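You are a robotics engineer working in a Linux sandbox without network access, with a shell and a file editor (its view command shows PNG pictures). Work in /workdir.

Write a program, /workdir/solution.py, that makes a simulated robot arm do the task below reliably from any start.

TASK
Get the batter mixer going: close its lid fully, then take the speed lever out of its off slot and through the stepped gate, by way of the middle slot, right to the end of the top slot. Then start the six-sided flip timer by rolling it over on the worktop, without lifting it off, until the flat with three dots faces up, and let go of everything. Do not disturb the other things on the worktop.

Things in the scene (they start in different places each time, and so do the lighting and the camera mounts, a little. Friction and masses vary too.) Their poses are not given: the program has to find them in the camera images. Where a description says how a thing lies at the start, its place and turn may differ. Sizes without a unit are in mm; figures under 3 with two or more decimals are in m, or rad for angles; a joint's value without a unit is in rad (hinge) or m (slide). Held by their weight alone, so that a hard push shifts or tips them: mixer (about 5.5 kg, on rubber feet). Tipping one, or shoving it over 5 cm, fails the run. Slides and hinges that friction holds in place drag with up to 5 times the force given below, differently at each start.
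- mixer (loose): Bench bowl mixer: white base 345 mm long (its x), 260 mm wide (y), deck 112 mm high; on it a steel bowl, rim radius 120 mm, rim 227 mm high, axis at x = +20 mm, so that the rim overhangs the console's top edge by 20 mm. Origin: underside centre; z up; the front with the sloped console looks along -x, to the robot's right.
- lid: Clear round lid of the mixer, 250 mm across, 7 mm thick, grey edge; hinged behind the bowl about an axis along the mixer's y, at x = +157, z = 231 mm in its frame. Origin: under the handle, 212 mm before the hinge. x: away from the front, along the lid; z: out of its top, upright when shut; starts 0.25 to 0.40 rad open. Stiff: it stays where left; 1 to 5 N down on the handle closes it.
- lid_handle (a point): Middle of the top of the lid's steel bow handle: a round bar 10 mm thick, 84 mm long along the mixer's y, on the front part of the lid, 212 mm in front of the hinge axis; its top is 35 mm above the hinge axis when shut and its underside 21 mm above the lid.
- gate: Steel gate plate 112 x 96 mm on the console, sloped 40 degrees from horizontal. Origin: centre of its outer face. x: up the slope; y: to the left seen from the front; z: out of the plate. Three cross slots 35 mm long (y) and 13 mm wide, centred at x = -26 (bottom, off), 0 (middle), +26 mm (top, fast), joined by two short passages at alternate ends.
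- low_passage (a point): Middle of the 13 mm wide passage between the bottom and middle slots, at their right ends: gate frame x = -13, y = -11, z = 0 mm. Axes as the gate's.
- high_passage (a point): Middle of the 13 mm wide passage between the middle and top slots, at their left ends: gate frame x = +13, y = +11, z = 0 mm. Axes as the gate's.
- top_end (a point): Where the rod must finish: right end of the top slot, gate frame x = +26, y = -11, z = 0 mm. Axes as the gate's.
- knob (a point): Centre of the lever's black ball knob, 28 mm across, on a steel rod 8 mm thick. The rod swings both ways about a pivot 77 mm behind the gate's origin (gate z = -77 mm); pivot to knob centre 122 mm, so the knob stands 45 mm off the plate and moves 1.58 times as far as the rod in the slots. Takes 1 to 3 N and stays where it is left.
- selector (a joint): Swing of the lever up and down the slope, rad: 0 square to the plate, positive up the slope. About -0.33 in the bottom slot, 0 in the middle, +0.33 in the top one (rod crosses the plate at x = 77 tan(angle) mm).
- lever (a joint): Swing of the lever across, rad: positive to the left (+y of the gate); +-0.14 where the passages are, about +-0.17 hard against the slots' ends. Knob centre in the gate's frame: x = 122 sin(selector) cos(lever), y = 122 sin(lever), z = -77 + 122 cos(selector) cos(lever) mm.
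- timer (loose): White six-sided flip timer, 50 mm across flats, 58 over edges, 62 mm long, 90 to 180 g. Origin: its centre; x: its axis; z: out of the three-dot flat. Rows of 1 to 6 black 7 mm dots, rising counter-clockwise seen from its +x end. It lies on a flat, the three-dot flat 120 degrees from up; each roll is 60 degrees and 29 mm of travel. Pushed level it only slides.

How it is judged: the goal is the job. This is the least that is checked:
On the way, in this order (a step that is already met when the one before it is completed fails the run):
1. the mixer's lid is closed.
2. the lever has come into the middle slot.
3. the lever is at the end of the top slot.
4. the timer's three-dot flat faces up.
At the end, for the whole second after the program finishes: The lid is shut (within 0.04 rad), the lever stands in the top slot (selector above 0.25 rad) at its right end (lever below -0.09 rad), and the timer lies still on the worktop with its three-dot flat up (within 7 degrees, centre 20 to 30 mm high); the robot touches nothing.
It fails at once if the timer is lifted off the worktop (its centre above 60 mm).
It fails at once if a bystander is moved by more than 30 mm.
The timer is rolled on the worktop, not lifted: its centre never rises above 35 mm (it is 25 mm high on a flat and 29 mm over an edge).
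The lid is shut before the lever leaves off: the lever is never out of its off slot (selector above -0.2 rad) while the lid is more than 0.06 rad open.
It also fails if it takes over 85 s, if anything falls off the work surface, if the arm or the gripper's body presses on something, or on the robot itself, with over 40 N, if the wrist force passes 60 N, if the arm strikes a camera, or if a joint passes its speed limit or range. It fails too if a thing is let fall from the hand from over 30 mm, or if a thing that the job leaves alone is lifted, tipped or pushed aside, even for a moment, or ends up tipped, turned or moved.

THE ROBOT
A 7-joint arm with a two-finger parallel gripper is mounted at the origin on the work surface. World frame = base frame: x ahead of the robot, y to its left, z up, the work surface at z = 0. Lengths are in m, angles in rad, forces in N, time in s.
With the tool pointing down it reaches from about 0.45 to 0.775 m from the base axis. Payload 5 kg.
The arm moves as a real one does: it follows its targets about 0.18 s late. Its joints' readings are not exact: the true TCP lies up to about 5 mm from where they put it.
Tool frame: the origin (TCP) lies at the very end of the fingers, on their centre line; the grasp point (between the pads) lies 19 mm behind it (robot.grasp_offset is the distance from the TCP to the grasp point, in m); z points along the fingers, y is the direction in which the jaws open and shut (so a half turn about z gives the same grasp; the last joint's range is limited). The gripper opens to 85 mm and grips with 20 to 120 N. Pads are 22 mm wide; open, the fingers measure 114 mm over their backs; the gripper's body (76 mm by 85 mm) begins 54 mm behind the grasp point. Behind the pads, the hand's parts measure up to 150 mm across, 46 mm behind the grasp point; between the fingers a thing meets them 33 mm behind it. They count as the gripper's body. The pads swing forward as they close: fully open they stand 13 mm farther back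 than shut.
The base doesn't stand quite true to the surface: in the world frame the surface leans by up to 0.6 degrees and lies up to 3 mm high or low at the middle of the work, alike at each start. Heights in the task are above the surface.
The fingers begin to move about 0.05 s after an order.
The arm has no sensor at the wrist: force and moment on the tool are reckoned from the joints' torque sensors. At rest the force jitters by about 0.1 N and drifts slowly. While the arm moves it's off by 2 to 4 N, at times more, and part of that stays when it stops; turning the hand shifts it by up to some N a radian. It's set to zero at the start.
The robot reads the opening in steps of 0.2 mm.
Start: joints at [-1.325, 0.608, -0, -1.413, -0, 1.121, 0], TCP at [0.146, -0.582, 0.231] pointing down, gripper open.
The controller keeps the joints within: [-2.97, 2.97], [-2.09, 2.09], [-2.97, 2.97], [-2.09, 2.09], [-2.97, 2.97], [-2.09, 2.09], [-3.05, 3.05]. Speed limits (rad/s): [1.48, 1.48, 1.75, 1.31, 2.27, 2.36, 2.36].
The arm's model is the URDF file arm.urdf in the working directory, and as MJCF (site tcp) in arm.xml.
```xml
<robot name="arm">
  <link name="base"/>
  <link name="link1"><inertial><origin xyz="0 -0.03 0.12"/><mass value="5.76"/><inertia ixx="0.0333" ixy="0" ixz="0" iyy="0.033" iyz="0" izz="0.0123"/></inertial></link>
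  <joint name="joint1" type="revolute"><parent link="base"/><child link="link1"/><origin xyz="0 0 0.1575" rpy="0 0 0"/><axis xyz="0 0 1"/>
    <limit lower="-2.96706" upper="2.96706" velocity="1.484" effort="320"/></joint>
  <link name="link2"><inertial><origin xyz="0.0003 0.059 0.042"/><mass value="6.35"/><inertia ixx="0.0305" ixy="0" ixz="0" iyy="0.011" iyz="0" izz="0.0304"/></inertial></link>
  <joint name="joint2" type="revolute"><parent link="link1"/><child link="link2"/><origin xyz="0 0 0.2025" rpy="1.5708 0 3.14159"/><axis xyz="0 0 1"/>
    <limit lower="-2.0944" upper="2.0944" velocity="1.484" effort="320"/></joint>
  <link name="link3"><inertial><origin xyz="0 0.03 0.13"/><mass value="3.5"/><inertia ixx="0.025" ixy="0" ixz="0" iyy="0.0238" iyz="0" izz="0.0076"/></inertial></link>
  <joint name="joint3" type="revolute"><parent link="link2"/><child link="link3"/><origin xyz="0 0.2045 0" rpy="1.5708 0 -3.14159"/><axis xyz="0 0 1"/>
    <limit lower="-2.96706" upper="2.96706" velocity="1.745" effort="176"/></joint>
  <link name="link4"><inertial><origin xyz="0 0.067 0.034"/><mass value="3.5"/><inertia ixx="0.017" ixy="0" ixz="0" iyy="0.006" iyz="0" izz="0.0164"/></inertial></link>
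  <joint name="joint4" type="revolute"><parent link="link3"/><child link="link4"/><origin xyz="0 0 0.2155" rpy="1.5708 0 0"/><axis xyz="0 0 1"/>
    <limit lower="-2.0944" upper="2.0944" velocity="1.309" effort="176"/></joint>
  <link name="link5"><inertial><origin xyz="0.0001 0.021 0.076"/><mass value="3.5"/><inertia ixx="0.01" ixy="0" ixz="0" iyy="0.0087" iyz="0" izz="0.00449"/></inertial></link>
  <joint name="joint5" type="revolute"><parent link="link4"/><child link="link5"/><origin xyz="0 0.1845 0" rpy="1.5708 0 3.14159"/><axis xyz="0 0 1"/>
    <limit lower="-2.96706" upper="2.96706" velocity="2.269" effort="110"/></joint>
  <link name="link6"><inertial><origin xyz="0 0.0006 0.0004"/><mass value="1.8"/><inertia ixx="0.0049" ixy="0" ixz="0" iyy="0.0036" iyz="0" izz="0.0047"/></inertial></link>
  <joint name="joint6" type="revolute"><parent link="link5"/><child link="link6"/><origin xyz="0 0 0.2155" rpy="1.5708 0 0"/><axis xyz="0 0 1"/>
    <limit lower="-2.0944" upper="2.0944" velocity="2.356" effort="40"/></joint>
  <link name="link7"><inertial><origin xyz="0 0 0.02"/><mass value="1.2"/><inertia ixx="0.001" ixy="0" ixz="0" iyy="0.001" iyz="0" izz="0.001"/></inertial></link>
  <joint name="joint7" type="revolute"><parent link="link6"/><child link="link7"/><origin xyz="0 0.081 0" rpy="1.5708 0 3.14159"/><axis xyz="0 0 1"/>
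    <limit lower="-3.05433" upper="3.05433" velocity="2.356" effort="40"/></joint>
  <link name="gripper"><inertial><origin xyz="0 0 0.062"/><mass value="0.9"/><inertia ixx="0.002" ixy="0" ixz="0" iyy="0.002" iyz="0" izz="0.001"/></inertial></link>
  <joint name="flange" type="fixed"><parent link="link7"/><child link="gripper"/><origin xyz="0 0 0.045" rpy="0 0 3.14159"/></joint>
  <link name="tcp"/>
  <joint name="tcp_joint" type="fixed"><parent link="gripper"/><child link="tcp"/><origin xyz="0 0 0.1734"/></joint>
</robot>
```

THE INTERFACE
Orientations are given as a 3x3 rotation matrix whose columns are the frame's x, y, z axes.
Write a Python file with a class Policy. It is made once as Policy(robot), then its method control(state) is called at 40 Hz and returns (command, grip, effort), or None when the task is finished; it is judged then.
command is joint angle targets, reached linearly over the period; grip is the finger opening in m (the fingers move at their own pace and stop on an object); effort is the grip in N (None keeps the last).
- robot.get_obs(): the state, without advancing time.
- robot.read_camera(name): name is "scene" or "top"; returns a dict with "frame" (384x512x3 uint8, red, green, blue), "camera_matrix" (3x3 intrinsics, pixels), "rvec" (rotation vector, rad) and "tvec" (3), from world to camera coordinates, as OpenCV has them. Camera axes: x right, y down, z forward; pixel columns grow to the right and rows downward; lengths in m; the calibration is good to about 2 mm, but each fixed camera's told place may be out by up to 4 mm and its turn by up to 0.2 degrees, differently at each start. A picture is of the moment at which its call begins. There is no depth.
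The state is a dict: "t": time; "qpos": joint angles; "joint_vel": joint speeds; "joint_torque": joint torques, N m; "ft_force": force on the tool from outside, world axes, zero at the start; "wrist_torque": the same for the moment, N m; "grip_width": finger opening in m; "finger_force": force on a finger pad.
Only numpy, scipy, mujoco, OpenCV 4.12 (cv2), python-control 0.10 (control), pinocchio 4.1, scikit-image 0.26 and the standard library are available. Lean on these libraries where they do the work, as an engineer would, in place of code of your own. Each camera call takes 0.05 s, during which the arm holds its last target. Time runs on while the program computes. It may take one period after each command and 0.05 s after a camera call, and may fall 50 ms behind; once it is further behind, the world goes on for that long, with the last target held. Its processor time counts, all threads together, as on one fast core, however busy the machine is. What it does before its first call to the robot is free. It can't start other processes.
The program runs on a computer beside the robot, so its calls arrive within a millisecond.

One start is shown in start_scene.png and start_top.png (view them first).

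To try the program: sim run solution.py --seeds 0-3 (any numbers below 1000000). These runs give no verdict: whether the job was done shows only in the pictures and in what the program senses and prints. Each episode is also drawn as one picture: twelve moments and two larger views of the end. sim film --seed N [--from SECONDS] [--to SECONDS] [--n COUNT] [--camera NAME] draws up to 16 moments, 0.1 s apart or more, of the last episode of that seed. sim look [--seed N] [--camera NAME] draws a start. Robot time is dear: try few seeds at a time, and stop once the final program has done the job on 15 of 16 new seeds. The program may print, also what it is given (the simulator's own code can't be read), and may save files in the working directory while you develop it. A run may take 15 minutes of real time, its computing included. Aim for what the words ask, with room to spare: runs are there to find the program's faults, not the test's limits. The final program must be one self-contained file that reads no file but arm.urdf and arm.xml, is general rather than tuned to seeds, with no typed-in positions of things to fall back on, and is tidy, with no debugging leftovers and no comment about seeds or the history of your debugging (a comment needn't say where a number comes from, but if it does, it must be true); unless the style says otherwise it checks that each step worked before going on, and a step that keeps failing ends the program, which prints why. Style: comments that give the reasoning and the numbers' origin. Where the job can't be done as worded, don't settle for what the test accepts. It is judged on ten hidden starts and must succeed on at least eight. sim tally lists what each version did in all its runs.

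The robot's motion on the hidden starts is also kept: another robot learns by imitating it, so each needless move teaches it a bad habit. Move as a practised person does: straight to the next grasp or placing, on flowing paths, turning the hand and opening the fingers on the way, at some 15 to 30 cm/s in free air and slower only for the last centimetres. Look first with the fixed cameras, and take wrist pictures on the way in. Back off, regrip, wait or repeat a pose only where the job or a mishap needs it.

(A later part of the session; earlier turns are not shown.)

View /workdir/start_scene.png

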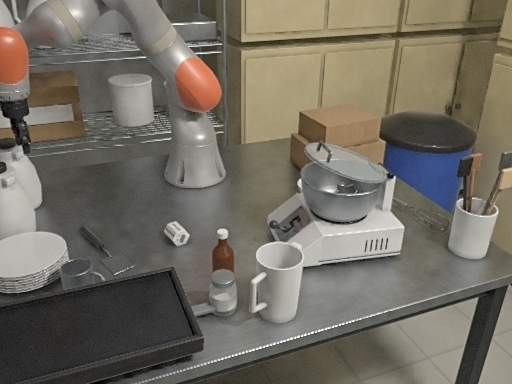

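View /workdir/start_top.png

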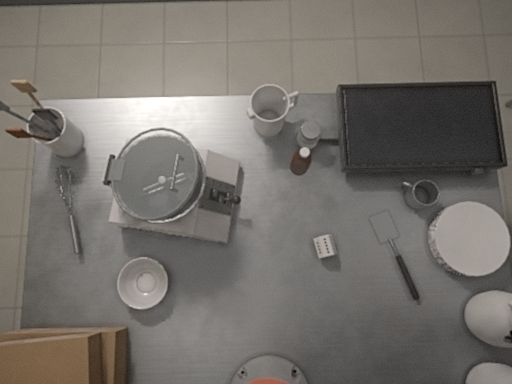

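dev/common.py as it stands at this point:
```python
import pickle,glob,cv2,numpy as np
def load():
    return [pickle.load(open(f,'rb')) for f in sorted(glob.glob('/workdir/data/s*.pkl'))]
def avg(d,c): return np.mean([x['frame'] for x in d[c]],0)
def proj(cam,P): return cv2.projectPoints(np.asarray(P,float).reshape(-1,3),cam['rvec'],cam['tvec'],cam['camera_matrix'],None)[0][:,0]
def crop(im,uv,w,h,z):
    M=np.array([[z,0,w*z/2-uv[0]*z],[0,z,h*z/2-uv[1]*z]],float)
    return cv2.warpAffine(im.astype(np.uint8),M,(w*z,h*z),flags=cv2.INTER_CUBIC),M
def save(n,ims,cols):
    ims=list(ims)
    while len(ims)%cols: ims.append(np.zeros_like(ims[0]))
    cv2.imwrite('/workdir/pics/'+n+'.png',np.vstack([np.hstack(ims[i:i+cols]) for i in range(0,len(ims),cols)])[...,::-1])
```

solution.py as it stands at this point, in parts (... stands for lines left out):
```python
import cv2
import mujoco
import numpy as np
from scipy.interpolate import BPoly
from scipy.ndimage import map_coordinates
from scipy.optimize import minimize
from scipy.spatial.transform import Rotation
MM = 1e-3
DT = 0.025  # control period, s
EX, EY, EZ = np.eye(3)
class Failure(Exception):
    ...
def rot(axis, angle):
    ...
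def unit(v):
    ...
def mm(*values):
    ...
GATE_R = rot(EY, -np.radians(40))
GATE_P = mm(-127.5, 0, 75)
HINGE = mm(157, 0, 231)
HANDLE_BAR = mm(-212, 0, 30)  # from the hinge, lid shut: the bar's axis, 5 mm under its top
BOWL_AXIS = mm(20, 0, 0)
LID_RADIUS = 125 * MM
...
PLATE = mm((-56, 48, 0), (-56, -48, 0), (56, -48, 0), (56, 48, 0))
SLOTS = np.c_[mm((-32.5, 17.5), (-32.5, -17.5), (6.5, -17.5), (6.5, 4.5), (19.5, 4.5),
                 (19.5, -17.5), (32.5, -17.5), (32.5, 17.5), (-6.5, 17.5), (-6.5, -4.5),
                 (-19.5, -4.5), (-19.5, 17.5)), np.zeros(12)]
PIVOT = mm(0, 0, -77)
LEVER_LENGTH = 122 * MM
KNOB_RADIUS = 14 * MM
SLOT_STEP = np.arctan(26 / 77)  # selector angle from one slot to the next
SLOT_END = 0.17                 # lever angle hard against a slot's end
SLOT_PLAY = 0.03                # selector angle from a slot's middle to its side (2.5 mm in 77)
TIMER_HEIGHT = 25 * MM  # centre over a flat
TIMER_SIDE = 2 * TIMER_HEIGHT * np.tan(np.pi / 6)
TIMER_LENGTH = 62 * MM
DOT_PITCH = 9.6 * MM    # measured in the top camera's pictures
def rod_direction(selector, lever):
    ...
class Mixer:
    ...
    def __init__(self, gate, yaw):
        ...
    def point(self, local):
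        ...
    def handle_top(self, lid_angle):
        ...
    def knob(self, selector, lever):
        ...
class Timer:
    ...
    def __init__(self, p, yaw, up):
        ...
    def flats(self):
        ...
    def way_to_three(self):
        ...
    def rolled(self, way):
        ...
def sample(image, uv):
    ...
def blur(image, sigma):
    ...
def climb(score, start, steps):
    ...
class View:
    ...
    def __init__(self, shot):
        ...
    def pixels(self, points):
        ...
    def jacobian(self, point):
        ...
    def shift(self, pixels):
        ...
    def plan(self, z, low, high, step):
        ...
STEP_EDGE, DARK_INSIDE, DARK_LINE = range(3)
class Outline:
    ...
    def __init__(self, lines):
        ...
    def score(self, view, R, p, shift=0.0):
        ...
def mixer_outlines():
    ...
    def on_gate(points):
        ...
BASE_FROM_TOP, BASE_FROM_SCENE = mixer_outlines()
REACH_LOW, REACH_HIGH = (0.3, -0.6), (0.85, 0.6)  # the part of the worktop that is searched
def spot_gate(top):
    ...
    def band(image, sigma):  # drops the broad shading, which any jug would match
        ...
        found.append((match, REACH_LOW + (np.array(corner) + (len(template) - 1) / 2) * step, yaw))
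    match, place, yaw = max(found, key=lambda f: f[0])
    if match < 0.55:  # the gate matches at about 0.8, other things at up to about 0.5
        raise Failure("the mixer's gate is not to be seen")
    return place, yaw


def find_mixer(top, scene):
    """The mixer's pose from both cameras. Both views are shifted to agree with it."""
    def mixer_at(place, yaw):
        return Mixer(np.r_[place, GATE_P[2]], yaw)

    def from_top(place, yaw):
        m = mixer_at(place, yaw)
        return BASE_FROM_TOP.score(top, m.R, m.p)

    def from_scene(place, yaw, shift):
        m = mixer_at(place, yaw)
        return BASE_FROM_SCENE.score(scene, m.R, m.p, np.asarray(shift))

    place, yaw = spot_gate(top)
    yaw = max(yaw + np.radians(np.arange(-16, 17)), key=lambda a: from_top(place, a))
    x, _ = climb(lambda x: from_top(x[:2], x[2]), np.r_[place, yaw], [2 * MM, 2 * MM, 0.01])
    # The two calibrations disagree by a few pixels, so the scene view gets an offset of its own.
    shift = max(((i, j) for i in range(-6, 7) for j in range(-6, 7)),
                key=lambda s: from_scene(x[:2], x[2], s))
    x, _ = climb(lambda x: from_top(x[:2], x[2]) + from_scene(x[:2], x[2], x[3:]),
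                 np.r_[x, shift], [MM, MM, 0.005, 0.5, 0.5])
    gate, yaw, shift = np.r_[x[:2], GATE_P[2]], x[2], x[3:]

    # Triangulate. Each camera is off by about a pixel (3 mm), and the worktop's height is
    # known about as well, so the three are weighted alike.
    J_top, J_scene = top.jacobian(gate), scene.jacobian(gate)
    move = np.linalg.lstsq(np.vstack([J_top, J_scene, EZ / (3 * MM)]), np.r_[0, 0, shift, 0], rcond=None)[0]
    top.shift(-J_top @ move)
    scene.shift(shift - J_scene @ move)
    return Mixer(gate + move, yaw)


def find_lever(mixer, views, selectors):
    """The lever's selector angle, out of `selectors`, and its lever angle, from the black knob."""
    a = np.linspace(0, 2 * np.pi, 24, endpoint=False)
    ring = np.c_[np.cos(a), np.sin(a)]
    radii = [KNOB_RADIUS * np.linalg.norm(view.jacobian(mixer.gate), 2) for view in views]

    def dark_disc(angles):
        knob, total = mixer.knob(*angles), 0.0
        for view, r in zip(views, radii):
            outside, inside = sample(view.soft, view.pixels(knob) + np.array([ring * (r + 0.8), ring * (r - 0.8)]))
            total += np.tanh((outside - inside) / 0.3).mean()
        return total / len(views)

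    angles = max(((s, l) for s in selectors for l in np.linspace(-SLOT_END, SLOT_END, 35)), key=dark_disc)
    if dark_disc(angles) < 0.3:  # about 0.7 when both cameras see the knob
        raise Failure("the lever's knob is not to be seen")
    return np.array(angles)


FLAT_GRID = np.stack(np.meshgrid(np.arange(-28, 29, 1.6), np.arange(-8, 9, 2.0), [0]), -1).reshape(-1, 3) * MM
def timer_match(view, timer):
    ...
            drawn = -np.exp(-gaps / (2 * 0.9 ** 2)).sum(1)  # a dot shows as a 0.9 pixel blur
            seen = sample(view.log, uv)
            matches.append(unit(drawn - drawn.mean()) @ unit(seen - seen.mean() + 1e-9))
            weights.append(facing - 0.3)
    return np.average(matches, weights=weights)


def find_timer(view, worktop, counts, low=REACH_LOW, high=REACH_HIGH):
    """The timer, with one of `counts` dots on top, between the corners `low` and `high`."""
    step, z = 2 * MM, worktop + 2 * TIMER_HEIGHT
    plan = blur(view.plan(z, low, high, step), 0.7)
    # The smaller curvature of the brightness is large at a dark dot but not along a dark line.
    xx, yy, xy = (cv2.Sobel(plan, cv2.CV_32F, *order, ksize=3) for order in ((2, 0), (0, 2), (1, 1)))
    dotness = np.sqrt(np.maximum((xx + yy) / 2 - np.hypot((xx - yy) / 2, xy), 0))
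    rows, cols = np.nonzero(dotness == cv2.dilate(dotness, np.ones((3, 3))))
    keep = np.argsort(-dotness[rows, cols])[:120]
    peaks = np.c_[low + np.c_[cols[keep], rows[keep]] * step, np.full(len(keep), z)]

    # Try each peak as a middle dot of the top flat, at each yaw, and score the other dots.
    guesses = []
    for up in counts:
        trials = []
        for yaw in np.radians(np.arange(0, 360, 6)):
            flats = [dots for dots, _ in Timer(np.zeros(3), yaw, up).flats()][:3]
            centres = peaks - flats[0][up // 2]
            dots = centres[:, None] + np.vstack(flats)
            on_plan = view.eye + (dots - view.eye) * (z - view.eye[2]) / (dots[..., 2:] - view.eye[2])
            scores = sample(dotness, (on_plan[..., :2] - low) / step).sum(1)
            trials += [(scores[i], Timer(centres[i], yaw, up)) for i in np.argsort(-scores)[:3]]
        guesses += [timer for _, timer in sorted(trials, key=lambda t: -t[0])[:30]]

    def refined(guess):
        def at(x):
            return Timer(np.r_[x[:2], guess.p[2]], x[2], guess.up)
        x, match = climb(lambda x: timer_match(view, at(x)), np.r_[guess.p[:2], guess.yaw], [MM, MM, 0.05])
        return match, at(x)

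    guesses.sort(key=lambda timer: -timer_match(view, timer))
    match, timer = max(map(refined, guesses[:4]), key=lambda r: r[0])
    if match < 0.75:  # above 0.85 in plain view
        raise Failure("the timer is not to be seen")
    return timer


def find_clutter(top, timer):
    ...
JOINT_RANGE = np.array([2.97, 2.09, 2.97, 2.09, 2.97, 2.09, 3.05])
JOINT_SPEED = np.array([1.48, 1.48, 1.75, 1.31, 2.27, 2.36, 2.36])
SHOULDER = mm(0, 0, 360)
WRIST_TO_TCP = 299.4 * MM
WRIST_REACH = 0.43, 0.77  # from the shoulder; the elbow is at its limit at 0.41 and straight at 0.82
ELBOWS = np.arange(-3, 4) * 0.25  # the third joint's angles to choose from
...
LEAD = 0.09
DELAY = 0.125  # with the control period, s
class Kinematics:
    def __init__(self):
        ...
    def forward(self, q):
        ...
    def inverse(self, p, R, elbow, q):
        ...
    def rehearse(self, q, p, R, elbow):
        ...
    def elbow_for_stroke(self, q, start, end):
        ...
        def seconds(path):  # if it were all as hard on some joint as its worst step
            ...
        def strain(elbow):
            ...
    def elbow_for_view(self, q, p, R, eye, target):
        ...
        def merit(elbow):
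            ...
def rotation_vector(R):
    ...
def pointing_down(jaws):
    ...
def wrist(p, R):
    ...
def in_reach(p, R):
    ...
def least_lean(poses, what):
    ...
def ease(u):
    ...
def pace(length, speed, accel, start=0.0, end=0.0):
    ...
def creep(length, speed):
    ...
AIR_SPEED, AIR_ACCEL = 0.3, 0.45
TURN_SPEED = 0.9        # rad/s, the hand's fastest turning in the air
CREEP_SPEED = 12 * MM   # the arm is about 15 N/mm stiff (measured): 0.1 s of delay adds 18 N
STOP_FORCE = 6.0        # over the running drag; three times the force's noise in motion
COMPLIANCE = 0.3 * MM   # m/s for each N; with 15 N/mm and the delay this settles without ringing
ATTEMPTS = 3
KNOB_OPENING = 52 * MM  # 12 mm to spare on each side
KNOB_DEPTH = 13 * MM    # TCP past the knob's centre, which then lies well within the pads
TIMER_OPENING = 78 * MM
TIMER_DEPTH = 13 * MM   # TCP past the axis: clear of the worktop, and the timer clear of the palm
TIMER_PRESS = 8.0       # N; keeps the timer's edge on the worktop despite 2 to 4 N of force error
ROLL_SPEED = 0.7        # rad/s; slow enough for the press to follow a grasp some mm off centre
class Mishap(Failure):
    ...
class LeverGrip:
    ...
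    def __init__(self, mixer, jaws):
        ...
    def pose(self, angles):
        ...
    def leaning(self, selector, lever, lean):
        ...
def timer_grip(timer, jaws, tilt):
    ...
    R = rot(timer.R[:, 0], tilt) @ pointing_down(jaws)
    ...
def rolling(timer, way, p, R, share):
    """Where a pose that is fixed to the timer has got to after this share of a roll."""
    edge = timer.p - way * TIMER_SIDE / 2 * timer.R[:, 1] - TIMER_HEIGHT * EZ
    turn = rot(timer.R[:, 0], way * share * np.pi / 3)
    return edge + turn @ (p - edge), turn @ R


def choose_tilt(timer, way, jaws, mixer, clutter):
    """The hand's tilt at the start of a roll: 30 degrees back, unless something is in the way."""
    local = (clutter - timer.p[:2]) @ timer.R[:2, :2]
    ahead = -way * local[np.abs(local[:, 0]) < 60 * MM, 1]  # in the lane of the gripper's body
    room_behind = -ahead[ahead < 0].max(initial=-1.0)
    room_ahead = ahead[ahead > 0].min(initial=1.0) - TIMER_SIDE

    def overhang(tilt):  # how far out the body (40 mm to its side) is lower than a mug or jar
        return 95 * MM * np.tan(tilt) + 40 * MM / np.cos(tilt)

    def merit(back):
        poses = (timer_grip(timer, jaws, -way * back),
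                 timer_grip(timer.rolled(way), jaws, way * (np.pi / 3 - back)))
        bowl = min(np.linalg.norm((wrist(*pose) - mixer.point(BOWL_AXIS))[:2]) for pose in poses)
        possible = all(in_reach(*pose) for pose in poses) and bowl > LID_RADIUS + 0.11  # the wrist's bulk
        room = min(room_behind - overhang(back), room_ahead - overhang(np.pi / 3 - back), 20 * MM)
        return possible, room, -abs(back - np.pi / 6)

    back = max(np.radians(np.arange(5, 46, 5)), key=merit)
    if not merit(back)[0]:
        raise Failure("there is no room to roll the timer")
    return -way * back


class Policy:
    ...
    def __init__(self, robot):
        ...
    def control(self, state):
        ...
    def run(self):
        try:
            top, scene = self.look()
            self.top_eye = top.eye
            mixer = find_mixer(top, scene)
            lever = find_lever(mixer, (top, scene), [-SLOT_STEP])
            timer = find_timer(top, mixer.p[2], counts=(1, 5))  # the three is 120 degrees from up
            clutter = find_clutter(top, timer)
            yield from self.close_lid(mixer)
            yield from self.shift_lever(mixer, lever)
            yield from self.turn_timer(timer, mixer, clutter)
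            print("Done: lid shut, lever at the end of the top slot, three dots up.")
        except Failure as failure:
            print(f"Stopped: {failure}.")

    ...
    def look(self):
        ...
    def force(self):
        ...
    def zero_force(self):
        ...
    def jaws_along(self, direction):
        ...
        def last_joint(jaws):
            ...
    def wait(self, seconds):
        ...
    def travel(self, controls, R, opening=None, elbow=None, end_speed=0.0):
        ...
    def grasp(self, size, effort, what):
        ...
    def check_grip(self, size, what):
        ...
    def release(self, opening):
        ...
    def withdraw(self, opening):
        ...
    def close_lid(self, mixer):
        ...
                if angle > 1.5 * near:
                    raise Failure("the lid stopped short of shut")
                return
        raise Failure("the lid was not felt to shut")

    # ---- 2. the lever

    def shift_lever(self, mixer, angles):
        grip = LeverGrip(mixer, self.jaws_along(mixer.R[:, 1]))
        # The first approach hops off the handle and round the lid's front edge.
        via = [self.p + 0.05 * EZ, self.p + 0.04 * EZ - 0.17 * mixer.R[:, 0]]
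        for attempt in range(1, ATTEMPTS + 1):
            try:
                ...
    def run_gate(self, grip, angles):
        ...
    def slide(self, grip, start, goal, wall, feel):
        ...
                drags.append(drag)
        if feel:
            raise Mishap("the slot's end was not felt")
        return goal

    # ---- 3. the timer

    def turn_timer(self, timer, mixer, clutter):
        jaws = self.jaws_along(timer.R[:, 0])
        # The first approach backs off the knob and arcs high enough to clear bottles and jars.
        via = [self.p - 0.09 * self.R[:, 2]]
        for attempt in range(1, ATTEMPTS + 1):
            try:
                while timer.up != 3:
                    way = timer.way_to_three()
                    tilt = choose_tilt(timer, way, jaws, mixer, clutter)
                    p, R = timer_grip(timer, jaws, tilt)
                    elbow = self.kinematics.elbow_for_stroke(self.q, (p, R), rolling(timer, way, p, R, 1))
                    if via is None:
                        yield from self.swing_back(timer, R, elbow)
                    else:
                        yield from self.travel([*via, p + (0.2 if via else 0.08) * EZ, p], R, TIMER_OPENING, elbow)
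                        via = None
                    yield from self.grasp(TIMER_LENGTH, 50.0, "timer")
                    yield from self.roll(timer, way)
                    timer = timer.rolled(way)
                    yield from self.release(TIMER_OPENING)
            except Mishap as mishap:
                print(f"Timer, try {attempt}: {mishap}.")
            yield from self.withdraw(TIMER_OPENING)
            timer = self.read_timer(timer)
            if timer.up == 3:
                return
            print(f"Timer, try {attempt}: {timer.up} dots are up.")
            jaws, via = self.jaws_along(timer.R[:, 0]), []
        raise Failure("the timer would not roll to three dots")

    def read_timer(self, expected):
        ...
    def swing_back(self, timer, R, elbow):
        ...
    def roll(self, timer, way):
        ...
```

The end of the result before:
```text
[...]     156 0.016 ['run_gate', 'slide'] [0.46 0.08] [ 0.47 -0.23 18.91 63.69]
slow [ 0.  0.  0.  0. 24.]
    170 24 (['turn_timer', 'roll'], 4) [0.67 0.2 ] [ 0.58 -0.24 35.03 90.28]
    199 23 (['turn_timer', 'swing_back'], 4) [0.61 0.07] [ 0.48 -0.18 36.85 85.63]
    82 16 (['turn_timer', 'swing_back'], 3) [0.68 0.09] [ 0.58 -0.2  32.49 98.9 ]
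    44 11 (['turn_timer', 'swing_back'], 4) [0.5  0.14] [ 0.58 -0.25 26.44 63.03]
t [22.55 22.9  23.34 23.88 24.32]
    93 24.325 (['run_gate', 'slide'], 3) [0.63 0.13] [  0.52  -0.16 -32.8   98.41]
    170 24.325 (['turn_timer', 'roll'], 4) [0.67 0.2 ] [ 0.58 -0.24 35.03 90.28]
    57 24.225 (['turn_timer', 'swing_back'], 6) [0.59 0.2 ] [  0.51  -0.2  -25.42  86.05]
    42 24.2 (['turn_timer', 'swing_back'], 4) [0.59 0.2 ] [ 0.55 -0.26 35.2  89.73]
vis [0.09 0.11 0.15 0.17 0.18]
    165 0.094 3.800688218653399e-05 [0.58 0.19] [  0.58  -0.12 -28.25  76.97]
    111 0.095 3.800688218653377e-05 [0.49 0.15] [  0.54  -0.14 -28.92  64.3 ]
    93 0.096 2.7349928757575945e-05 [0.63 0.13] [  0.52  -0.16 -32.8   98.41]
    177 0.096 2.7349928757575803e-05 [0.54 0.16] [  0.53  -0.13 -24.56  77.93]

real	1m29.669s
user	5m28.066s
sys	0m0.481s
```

```bash
cd /workdir; cat > dev/logger.py <<'E'


import pickle, time
_Base = Policy
class Policy(_Base):
    def __init__(s, robot):
        s.log=[]; s.info={}
        g=globals()
        for n in ('find_mixer','find_lever','find_timer','choose_tilt'):
            def wrap(f,n=n):
                def w(*a,**k):
                    r=f(*a,**k); s.info.setdefault(n,[]).append(dict(r.__dict__, match=timer_match(a[0],r) if n=='find_timer' else 0) if hasattr(r,'__dict__') else r); return r
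                return w
            g[n]=wrap(g[n])
        super().__init__(robot)
    def control(s, st):
        t0=time.process_time()
        c=super().control(st); cpu=time.process_time()-t0
        g=s.script;n=[]
        while g is not None and hasattr(g,'gi_code'): n.append(g.gi_code.co_name); g=g.gi_yieldfrom
        s.log.append(dict(st,ph=n,pc=s.p.copy(),Rc=s.R.copy(),pm=s.kinematics.forward(st['qpos'])[0],f=s.force(),gc=s.opening,off=np.array(getattr(s,'offset',np.zeros(3))),cpu=cpu,slow=s.q is not s.q_goal))
        if c is None:
            n='%08d'%int(abs(s.top_eye[0])*1e8); print('ID',n)
            pickle.dump(dict(log=s.log,info=s.info,top=s.robot.read_camera('top'),scene=s.robot.read_camera('scene')),open('/workdir/data/r%s.pkl'%n,'wb'))
        return c
E
cat > dev/run.sh <<'E'
cd /workdir; cat solution.py dev/logger.py > dev/logged.py
sim run dev/logged.py --seeds $1 | tee dev/run.log | grep -v "^    ID\|printed:" | sed 's/(forces smoothed.*limit)//'
python - <<'P'
import re,os
for s,i in re.findall(r'seed (\d+):.*?ID (\d+)',open('dev/run.log').read(),re.S): os.rename(f'data/r{i}.pkl',f'data/run{s}.pkl')
P
E
cat > dev/plot.py <<'E'
import sys,pickle,numpy as np,matplotlib; matplotlib.use('Agg'); import matplotlib.pyplot as plt
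sys.path.insert(0,'/workdir'); from solution import *
seeds=sys.argv[1:]
fig,ax=plt.subplots(len(seeds),4,figsize=(20,4*len(seeds)),squeeze=False,gridspec_kw=dict(width_ratios=[1,2,1,2]))
for a,s in zip(ax,seeds):
    d=pickle.load(open(f'/workdir/data/run{s}.pkl','rb'));L=d['log'];m=d['info']['find_mixer'][0]
    def sel(f): return [l for l in L if f(l['ph'])]
    def arr(X,k): return np.array([l[k] for l in X])
    X=[l for l in L if 3<l['t']<7.5]; a[0].plot(arr(X,'t'),arr(X,'f')@m['R']); a[0].plot(arr(X,'t'),2*arr(X,'finger_force'),'k:'); a[0].set_title(s+' lid')
    X=sel(lambda p:'shift_lever' in p and 'travel' not in p)
    if X:
        a[1].plot(arr(X,'t'),arr(X,'f')@m['gate_R']); a[1].set_prop_cycle(None); a[1].plot(arr(X,'t'),arr(X,'off')@m['gate_R']*1e3,'--');a[1].plot(arr(X,'t'),arr(X,'grip_width').clip(0,.03)*1e3-26,'k');a[1].grid()
        for k in('pc','pm'):
            K=(arr(X,k)-KNOB_DEPTH*arr(X,'Rc')[:,:,2]-m['gate'])@m['gate_R']*1e3; a[2].plot(-K[:,1],K[:,0])
        a[2].axis('equal');a[2].grid()
    X=sel(lambda p:'turn_timer' in p)[60:]
    if X:
        a[3].plot(arr(X,'t'),arr(X,'f')); a[3].plot(arr(X,'t'),(arr(X,'grip_width')*1e3-62).clip(-5,5),'k'); a[3].plot(arr(X,'t'),((arr(X,'pc')-TIMER_DEPTH*arr(X,'Rc')[:,:,2])[:,2]*1e3-25).clip(-10,12),'m');a[3].grid()
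plt.tight_layout();plt.savefig('/workdir/pics/plot.png',dpi=90)
E
bash dev/run.sh 1,2; python dev/plot.py 1 2
```

View /workdir/pics/plot.png

```text
seed 1: ran (30.19 s, 0.32 s of it while the program computed)
  peaks : {'wrist_N': 18.21, 'joint_speed': 0.68}
    Lever, try 1: the lever stopped short.
    Done: lid shut, lever at the end of the top slot, three dots up.
seed 2: ran (25.37 s, 0.34 s of it while the program computed)
  peaks : {'wrist_N': 19.33, 'joint_speed': 0.62}
    Done: lid shut, lever at the end of the top slot, three dots up.
seed 1 drawn, picture: /workdir/pics/film_28_1.png
seed 2 drawn, picture: /workdir/pics/film_28_2.png
2 run
```

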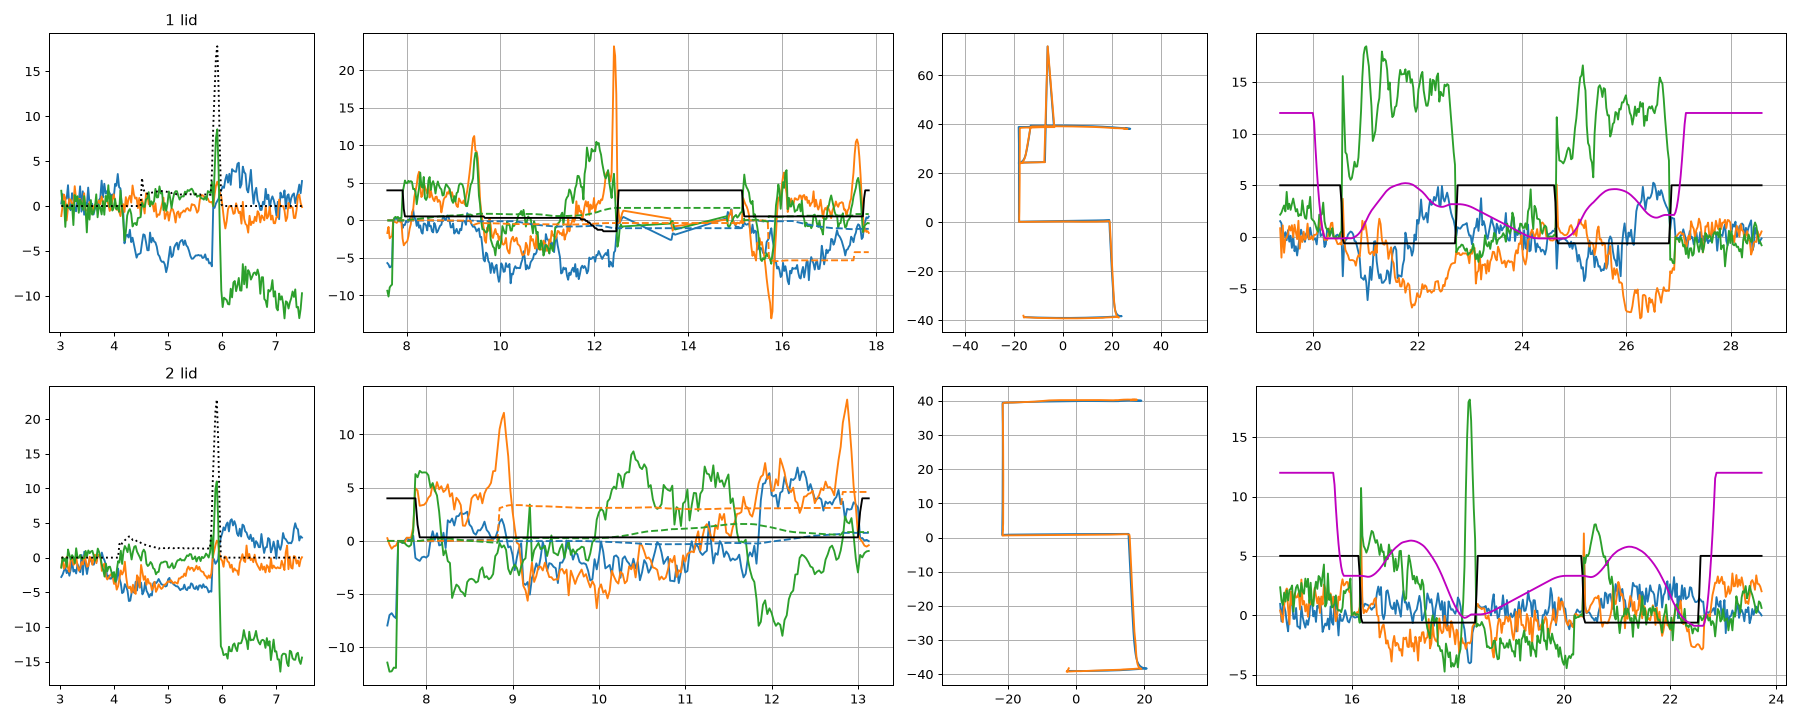

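```bash
cd /workdir; sim film --seed 1 --from 5.9 --to 12.3 --n 4; python -c "
import cv2,glob,os
f=max(glob.glob('pics/*'),key=os.path.getmtime);print(f,cv2.imread(f).shape)"
```

View /workdir/pics/film_28_2.png

```text
picture: /workdir/pics/part_0_1.png
pics/part_0_1.png (900, 1200, 3)
```

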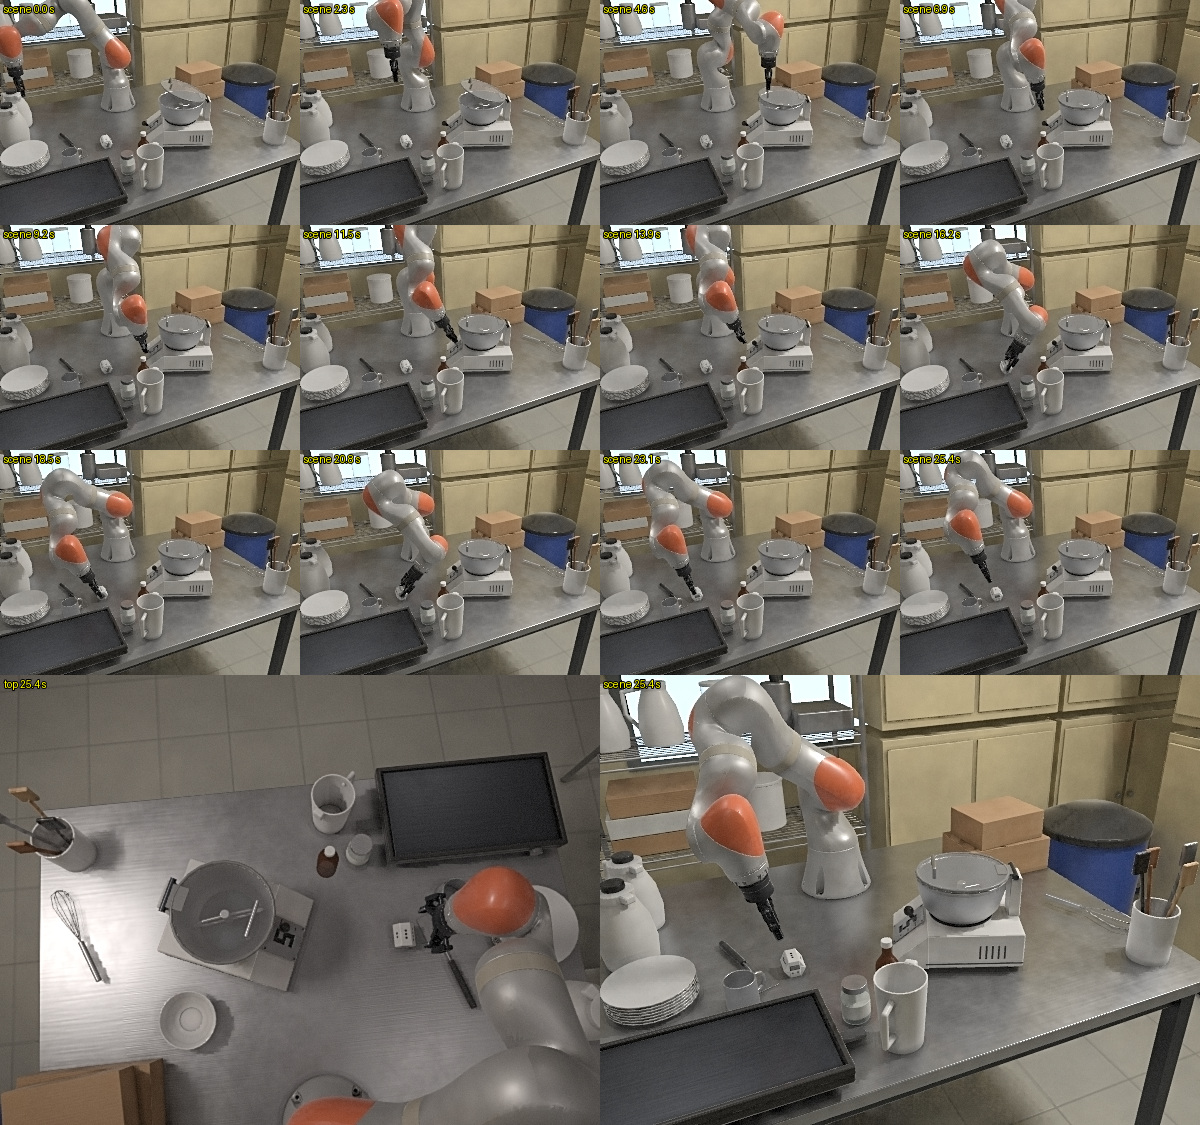

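```bash
cd /workdir; python - <<'E'
s=open('dev/logger.py').read()
s=s.replace("        if c is None:\n","""        if SNAP and n[-1:]!=s.last and (n[-1:]==['grasp'] or s.last==['close_lid']):
            s.info.setdefault('snaps',[]).append((n,st['qpos'],st['grip_width'],s.robot.read_camera('scene'),s.robot.read_camera('top')))
        s.last=n[-1:]
        if c is None:
""").replace("s.info={}","s.info={}; s.last=[]").replace("import pickle, time","import pickle, time\nSNAP=0")
open('dev/logger.py','w').write(s)
E
cat > dev/he.py <<'E'
import sys,os; sys.path.insert(0,'/workdir'); os.chdir('/workdir')
from common import *
from solution import *
K=Kinematics();ims=[]
for s in (1,2):
    d=pickle.load(open(f'data/run{s}.pkl','rb')); g=pickle.load(open(f'data/s{s:02d}.pkl','rb'))
    top,sc=View(g['top'][0]),View(g['scene'][0]); find_mixer(top,sc)
    p,R=K.forward(d['log'][-1]['qpos']); w=d['log'][-1]['grip_width']*500
    for c,v in(('scene',sc),('top',top)):
        im,M=crop(d[c]['frame'],v.pixels(p-R[:,2]*.07),90,90,8)
        def pl(w,col=(255,0,0)): cv2.polylines(im,[np.round((v.pixels(w@R.T+p)@M[:,:2].T+M[:,2])*8).astype(np.int32)],False,col,1,cv2.LINE_AA,3)
        pl(mm((0,0,0),(0,0,-200)))
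        for y in(-w,w): pl(mm((11,y,-11),(-11,y,-11),(-11,y,-48),(11,y,-48),(11,y,-11)),(0,255,0))
        a=np.linspace(0,6.29,30);pl(np.c_[37.5*np.cos(a),37.5*np.sin(a),-165+0*a]*MM)
        ims.append(im)
save('z1',ims,2)
E
cd dev; python he.py
```

View /workdir/pics/z1.png

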